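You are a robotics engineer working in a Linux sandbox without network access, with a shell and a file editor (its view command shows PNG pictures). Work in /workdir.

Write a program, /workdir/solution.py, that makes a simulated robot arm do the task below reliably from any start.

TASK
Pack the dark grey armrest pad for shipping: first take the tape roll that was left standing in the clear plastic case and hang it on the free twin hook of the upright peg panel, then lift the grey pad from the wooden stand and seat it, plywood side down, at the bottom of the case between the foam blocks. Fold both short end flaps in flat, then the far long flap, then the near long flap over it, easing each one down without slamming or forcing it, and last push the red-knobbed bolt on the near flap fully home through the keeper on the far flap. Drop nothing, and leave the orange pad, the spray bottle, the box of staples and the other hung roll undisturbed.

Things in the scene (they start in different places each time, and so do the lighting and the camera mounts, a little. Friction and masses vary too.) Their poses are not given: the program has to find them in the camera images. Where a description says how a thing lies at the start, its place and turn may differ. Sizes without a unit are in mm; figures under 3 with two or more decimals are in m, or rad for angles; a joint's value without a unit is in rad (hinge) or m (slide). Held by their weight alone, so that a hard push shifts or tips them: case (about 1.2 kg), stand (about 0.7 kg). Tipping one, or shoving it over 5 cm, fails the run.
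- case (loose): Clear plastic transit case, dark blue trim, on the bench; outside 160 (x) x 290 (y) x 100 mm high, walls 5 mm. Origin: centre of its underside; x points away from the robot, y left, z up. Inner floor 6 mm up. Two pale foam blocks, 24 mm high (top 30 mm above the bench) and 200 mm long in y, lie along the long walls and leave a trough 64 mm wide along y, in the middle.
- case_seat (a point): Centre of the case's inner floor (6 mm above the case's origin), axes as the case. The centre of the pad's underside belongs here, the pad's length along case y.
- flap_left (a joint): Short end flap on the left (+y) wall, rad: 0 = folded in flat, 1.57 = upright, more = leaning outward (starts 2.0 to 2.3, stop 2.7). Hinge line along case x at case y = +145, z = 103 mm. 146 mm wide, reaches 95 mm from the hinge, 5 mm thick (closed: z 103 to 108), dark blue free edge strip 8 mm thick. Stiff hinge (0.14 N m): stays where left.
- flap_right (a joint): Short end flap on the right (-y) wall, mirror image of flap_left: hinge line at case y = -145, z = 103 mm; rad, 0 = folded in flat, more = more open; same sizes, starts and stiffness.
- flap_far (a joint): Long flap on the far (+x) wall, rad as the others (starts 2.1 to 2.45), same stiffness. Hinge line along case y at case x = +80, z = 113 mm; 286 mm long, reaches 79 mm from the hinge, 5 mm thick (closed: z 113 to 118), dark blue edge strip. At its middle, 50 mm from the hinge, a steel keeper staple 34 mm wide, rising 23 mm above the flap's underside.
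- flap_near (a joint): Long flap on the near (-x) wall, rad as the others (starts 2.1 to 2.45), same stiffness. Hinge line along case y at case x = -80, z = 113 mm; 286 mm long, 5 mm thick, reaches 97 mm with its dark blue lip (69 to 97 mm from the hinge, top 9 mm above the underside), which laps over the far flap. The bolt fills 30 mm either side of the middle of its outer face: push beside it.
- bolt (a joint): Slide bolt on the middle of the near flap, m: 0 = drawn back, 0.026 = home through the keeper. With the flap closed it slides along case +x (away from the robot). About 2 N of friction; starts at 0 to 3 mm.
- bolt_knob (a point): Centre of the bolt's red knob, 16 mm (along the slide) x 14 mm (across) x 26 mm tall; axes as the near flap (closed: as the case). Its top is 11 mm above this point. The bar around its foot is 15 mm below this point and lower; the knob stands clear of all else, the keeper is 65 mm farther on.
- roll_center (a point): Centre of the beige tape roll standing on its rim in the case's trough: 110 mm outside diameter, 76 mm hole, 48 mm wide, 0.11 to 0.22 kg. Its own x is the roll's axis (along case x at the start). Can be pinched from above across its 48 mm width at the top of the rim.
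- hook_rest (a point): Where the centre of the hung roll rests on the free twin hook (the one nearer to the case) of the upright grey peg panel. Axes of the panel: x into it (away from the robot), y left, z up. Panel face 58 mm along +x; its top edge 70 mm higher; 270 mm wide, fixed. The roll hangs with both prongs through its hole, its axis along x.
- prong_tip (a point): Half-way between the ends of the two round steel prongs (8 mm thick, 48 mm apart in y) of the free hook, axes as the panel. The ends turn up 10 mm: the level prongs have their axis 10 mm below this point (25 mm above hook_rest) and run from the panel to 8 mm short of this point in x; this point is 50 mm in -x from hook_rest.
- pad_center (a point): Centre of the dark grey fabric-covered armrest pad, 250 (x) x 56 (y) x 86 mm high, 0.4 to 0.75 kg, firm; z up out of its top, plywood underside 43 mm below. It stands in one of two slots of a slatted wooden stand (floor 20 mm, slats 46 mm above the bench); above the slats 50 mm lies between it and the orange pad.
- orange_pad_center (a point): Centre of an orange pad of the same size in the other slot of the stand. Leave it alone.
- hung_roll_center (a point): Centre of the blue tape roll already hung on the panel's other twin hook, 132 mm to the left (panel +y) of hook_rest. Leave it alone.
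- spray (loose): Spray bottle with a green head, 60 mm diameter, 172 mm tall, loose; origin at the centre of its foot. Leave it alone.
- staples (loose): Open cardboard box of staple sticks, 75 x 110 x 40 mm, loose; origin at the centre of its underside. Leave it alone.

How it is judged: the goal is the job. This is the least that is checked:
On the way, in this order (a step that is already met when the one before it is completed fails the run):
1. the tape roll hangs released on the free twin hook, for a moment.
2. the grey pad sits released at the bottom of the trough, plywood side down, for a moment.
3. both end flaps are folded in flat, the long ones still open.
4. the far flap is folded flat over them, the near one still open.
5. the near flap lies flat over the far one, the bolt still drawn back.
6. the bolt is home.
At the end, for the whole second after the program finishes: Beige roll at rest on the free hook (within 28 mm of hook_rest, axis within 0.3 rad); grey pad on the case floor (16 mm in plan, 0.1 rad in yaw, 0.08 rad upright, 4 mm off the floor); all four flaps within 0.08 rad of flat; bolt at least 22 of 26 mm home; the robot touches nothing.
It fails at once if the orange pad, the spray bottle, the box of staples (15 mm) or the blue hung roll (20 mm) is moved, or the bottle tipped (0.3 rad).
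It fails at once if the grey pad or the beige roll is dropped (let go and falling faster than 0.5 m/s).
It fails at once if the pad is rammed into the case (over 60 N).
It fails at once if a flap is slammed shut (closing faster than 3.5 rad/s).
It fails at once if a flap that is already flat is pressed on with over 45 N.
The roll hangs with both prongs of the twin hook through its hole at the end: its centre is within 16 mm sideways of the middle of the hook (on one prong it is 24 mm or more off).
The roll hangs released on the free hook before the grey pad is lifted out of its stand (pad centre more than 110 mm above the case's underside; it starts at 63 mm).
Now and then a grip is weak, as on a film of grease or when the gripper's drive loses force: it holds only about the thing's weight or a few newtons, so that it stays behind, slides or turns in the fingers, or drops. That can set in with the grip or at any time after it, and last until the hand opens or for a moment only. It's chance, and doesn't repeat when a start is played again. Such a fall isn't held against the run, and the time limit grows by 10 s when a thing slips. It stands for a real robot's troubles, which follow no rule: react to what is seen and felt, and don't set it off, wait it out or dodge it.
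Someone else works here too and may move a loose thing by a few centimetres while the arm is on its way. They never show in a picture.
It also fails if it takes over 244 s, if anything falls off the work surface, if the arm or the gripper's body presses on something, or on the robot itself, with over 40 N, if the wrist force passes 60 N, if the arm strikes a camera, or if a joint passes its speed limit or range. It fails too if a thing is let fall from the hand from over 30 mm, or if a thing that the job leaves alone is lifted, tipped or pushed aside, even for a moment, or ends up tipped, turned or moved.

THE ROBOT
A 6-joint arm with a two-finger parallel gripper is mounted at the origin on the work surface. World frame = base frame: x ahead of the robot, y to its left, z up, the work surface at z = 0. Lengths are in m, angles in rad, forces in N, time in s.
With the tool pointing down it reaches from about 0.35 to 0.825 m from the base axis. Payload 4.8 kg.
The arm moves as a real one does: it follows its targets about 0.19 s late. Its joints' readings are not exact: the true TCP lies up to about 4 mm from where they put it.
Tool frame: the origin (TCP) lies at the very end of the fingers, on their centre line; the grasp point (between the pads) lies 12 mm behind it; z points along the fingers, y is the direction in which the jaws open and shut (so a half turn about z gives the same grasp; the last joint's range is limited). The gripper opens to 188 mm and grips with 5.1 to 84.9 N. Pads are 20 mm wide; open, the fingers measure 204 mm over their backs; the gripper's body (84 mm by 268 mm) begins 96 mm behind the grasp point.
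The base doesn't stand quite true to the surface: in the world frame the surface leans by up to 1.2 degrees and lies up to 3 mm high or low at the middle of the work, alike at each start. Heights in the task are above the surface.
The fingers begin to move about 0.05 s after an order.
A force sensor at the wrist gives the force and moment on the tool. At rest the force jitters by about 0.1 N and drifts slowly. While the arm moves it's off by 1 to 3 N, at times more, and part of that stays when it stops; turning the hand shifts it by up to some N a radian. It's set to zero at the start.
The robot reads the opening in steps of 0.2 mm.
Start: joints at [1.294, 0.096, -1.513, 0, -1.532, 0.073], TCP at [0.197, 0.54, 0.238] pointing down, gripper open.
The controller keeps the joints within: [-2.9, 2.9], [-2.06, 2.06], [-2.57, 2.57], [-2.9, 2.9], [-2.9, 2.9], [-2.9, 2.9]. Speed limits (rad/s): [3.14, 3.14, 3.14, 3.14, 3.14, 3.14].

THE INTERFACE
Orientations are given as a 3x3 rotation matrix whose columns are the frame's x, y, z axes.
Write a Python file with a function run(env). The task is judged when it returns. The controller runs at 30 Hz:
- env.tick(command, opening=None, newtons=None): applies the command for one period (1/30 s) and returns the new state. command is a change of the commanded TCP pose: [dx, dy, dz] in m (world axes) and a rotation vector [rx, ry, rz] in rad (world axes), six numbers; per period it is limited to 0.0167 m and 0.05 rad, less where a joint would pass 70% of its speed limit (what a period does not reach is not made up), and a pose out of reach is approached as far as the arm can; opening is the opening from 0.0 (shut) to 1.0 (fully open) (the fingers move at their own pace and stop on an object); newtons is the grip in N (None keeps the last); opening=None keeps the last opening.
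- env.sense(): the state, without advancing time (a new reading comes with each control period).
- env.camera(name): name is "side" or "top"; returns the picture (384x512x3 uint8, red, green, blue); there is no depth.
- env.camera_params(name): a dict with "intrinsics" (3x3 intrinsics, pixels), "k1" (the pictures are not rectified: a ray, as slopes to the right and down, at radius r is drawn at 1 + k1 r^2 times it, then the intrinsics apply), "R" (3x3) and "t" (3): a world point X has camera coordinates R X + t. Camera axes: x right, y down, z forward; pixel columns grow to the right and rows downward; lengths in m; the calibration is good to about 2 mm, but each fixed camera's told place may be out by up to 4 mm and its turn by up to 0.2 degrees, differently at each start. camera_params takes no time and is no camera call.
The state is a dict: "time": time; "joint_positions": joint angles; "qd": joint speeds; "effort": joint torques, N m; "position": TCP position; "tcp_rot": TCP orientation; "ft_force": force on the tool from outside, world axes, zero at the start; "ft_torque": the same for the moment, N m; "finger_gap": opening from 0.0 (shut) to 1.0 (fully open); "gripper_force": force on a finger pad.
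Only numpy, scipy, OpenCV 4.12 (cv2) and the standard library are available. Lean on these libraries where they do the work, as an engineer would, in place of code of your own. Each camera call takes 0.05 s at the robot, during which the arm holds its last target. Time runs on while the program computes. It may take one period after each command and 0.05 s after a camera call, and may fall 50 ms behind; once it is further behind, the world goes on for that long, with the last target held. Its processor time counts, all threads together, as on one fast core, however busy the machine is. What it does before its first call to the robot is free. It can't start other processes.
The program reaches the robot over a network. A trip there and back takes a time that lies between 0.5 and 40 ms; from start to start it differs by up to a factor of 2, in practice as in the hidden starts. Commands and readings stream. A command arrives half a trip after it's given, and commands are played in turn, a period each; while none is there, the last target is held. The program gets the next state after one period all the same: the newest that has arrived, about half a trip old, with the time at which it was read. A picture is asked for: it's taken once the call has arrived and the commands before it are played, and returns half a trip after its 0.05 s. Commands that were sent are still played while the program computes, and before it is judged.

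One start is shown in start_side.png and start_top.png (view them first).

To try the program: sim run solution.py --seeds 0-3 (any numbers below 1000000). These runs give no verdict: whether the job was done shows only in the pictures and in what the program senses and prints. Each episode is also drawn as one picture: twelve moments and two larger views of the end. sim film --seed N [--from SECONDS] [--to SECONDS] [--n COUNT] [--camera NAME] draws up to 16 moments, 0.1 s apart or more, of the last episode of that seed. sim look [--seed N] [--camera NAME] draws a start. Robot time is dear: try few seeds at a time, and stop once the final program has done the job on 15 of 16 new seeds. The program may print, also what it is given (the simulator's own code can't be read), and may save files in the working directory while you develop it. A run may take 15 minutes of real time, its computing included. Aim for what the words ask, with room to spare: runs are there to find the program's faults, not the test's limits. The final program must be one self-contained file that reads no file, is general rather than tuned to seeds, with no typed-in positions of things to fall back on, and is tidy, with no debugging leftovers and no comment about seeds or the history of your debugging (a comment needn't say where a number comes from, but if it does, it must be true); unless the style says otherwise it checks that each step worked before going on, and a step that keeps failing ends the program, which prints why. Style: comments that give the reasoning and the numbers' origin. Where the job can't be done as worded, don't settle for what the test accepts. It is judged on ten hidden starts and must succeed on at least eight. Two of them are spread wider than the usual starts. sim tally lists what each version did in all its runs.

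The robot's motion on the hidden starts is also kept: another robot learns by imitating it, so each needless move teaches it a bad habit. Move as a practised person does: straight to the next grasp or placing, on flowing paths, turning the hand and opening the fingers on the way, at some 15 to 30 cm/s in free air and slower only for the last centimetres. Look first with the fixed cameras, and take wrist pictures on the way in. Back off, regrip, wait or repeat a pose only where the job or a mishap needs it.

View /workdir/start_side.png

View /workdir/start_top.png

```bash
cd /workdir; ls -la; sim --help; sim run --help; sim look --help; sim film --help; nproc; python3 -c "import sys;print(sys.version)"; pip list 2>/dev/null
```

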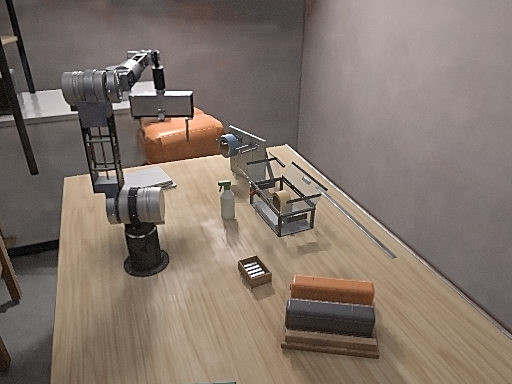

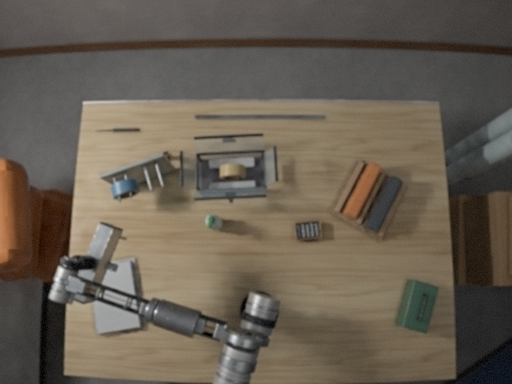

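```text
total 544
drwxr-xr-x  3 agent agent   4096 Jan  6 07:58 .
drwxr-xr-x 23 root  root    4096 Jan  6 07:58 ..
drwxr-xr-x  2 agent agent   4096 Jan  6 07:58 pics
-rw-r--r--  1 agent agent 294809 Jan  1  1970 start_side.png
-rw-r--r--  1 agent agent 246606 Jan  1  1970 start_top.png
usage: sim [-h] {run,look,film,tally} ...

positional arguments:
  {run,look,film,tally}

options:
  -h, --help            show this help message and exit
usage: sim run [-h] [--seeds SEEDS] [--film] program

positional arguments:
  program

options:
  -h, --help     show this help message and exit
  --seeds SEEDS
  --film
usage: sim look [-h] [--seed SEED] [--camera CAMERA]

options:
  -h, --help       show this help message and exit
  --seed SEED
  --camera CAMERA
usage: sim film [-h] [--seed SEED] [--from START] [--to STOP] [--n N]
                [--camera CAMERA]

options:
  -h, --help       show this help message and exit
  --seed SEED
  --from START
  --to STOP
  --n N
  --camera CAMERA
4
3.13.15 (main, Aug  5 2026, 12:25:43) [GCC 15.3.0]
```

```bash
cd /workdir; ls pics; python3 -c "
import numpy, scipy, cv2; print(numpy.__version__, scipy.__version__, cv2.__version__)"; python3 -c "import matplotlib" ; which sim; time sim look --seed 1; sim look --seed 2 --camera top; sim tally; ls pics
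```

```bash
cd /workdir; python3 -c "
import cv2
a=cv2.imread('start_top.png'); print(a.shape)
cv2.imwrite('/tmp/t.png',cv2.resize(a[100:260,80:420],None,fx=4,fy=4,interpolation=cv2.INTER_CUBIC))
a=cv2.imread('start_side.png'); 
cv2.imwrite('/tmp/s.png',cv2.resize(a[110:250,200:360],None,fx=8,fy=8,interpolation=cv2.INTER_CUBIC))
"
```

View /tmp/t.png

View /tmp/s.png

```text
2.3.5 1.16.1 4.12.0
/bin/sim
picture: /workdir/pics/look_1.png
picture: /workdir/pics/look_2.png
no runs yet
look_1.png
look_2.png
Traceback (most recent call last):
  File "<string>", line 1, in <module>
    import matplotlib
ModuleNotFoundError: No module named 'matplotlib'

real	0m1.956s
user	0m0.028s
sys	0m0.012s
```

```text
(384, 512, 3)
```

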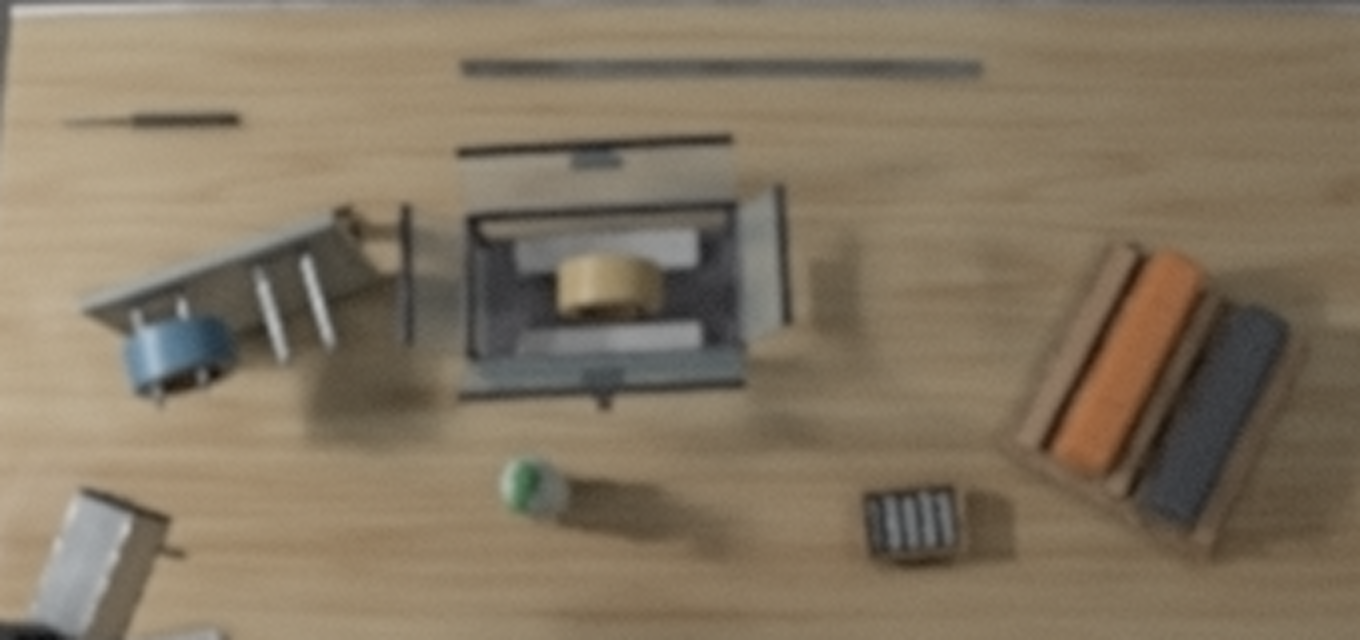

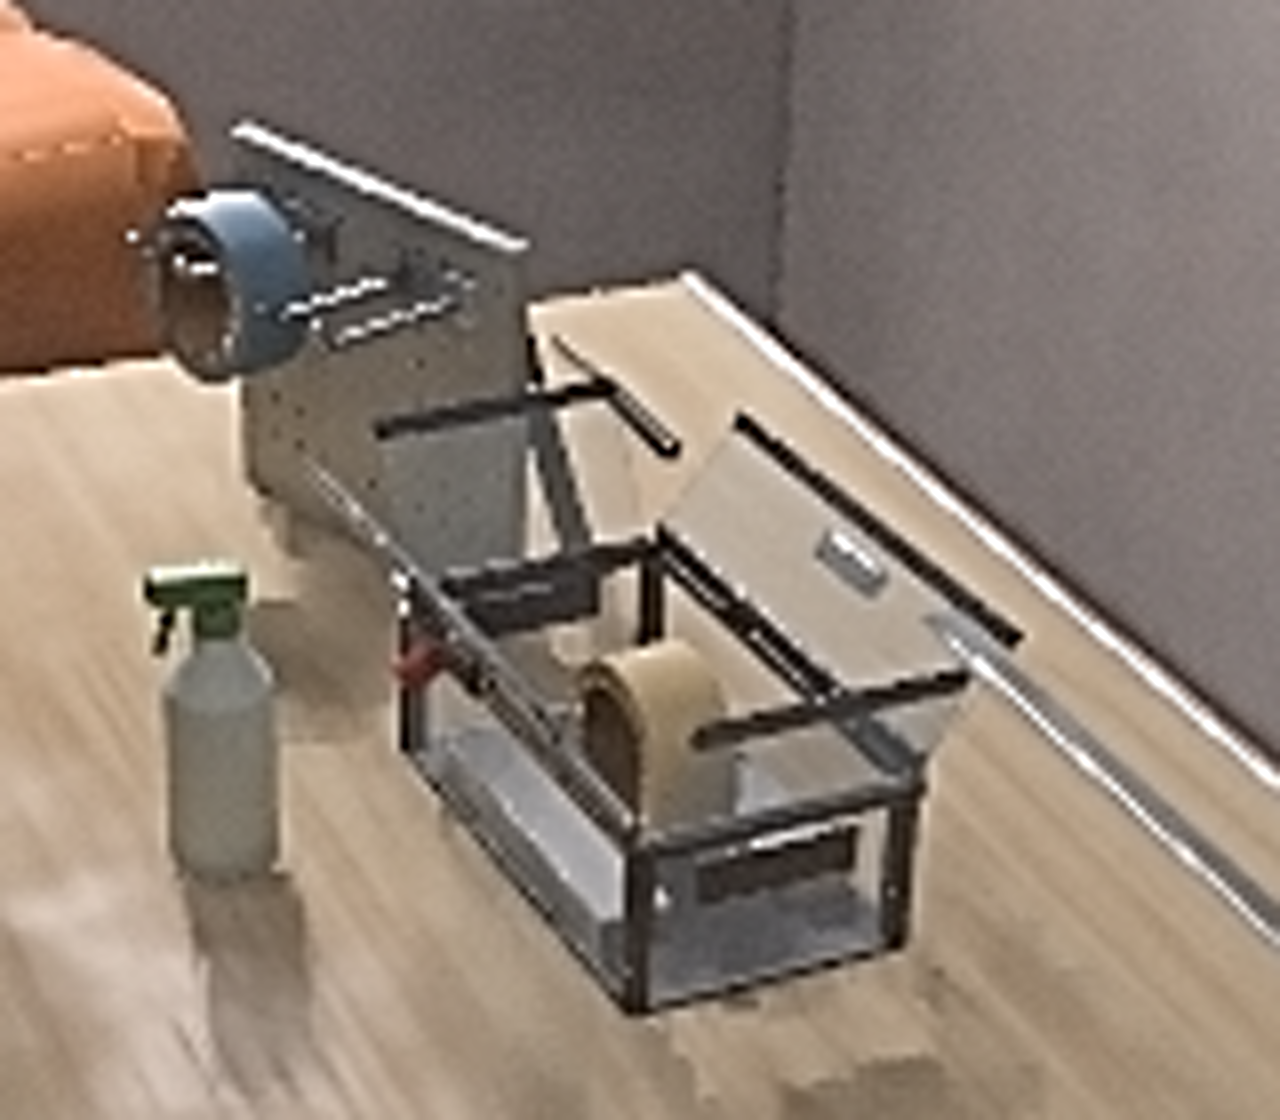

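View /workdir/pics/look_1.png

```bash
cd /workdir; mkdir -p data dev; cat > dev/grab.py <<'E'
import numpy as np, pickle, time, os
def run(env):
    out={}
    s=env.sense(); print(s)
    for n in ("top","side"):
        out[n]=[env.camera(n) for _ in range(3)]
        out[n+"_p"]=env.camera_params(n)
        print(n,out[n+"_p"])
    out["s"]=s
    print(env.sense()["time"], os.getcwd(), [a for a in dir(env) if not a.startswith("_")])
    tag="%d"%(time.time()*1000%1e9)
    print("tag",tag)
    pickle.dump(out,open("/workdir/data/g_%s.pkl"%tag,"wb"))
E
time sim run dev/grab.py --seeds 0-1; ls data pics
```

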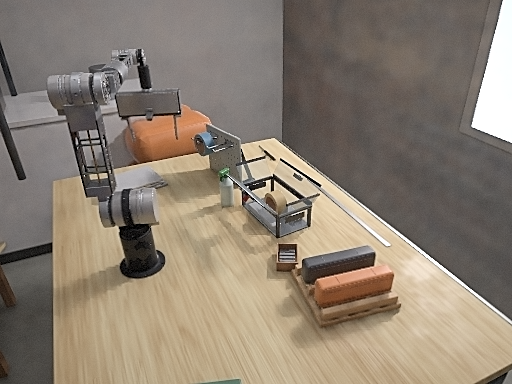

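```text
seed 0: ran (1.7 s)
  peaks (forces smoothed over 0.04 s; joint_speed as a share of its limit): {'wrist_N': 0.18, 'joint_speed': 0.0}
  printed:
    {'time': 0.0, 'joint_positions': array([ 1.29755225,  0.09645748, -1.51322182,  0.00457019, -1.52877951,
            0.07343424]), 'qd': array([ 7.40196860e-04, -8.90672086e-04,  6.73384280e-05, -2.96471390e-04,
           -6.75950915e-04, -1.41628247e-04]), 'effort': array([-2.66937965e-01, -3.45552630e+01,  2.58519442e+01, -1.21377727e+00,
            3.92323439e-02,  1.77186740e-03]), 'position': array([0.19378688, 0.54248714, 0.23812592]), 'tcp_rot': array([[ 0.33995439,  0.94043522, -0.00355094],
           [ 0.94043779, -0.33993927,  0.00425017],
           [ 0.0027899 , -0.00478431, -0.99998466]]), 'ft_force': array([0., 0., 0.]), 'ft_torque': array([-6.75646003e-05, -9.50655512e-04,  5.75061406e-04]), 'gripper_force': 0.0, 'finger_gap': 0.999813988095238}
    top {'intrinsics': array([[398.3631183 ,   0.        , 252.78035404],
           [  0.        , 398.3631183 , 192.01031785],
           [  0.        ,   0.        ,   1.        ]]), 'k1': -0.13064419002697394, 'R': array([[-0.00585906, -0.99997739,  0.00330142],
           [-0.98731845,  0.00526106, -0.15866506],
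           [ 0.1586441 , -0.00418918, -0.98732695]]), 't': array([0.00298631, 0.48416092, 1.67089739])}
    side {'intrinsics': array([[402.00518654,   0.        , 257.47622186],
           [  0.        , 402.00518654, 198.45133916],
           [  0.        ,   0.        ,   1.        ]]), 'k1': -0.028656374784426793, 'R': array([[ 9.21085294e-01, -3.89360065e-01, -7.88583978e-04],
           [-2.00040385e-01, -4.71483774e-01, -8.58887010e-01],
           [ 3.34044497e-01,  7.91265942e-01, -5.12164507e-01]]), 't': array([-0.43368674,  0.21392125,  1.45228702])}
    0.3917 /workdir ['MotionError', 'camera', 'camera_params', 'sense', 'tick']
    tag 222473281
seed 1: ran (1.71 s)
  peaks (forces smoothed over 0.04 s; joint_speed as a share of its limit): {'wrist_N': 0.18, 'joint_speed': 0.0}
  printed:
    {'time': 0.0, 'joint_positions': array([ 1.29756344,  0.09646773, -1.51323741,  0.00455906, -1.52877635,
            0.07346382]), 'qd': array([ 5.26407367e-05, -4.05992971e-04,  2.13982296e-04,  7.59515306e-05,
            1.23730316e-03,  7.25909686e-04]), 'effort': array([-2.65919053e-01, -3.45614244e+01,  2.58542697e+01, -1.21307949e+00,
            4.44244901e-02,  4.26792189e-03]), 'position': array([0.19378343, 0.54248343, 0.23811222]), 'tcp_rot': array([[ 0.33997128,  0.94042913, -0.0035464 ],
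           [ 0.94043174, -0.33995629,  0.00422529],
           [ 0.00276796, -0.00477163, -0.99998478]]), 'ft_force': array([0., 0., 0.]), 'ft_torque': array([0.01101864, 0.00734533, 0.00415194]), 'gripper_force': 0.0, 'finger_gap': 0.999813988095238}
    top {'intrinsics': array([[398.3631183 ,   0.        , 252.78035404],
           [  0.        , 398.3631183 , 192.01031785],
           [  0.        ,   0.        ,   1.        ]]), 'k1': -0.13064419002697394, 'R': array([[-0.01998827, -0.99979891, -0.00161338],
           [-0.98622536,  0.01998187, -0.16419581],
           [ 0.16419503, -0.00169083, -0.98642645]]), 't': array([0.02409203, 0.48235653, 1.69307423])}
    side {'intrinsics': array([[402.00518654,   0.        , 257.47622186],
           [  0.        , 402.00518654, 198.45133916],
           [  0.        ,   0.        ,   1.        ]]), 'k1': -0.028656374784426793, 'R': array([[ 0.9133103 , -0.40592808, -0.03296483],
           [-0.23729536, -0.46461724, -0.85312469],
           [ 0.33099124,  0.78698997, -0.52066456]]), 't': array([-0.41767845,  0.23410242,  1.45083751])}
    0.4 /workdir ['MotionError', 'camera', 'camera_params', 'sense', 'tick']
    tag 222472911
2 run
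data:
g_222472911.pkl
g_222473281.pkl

pics:
look_1.png
look_2.png

real	0m3.879s
user	0m0.029s
sys	0m0.010s
```

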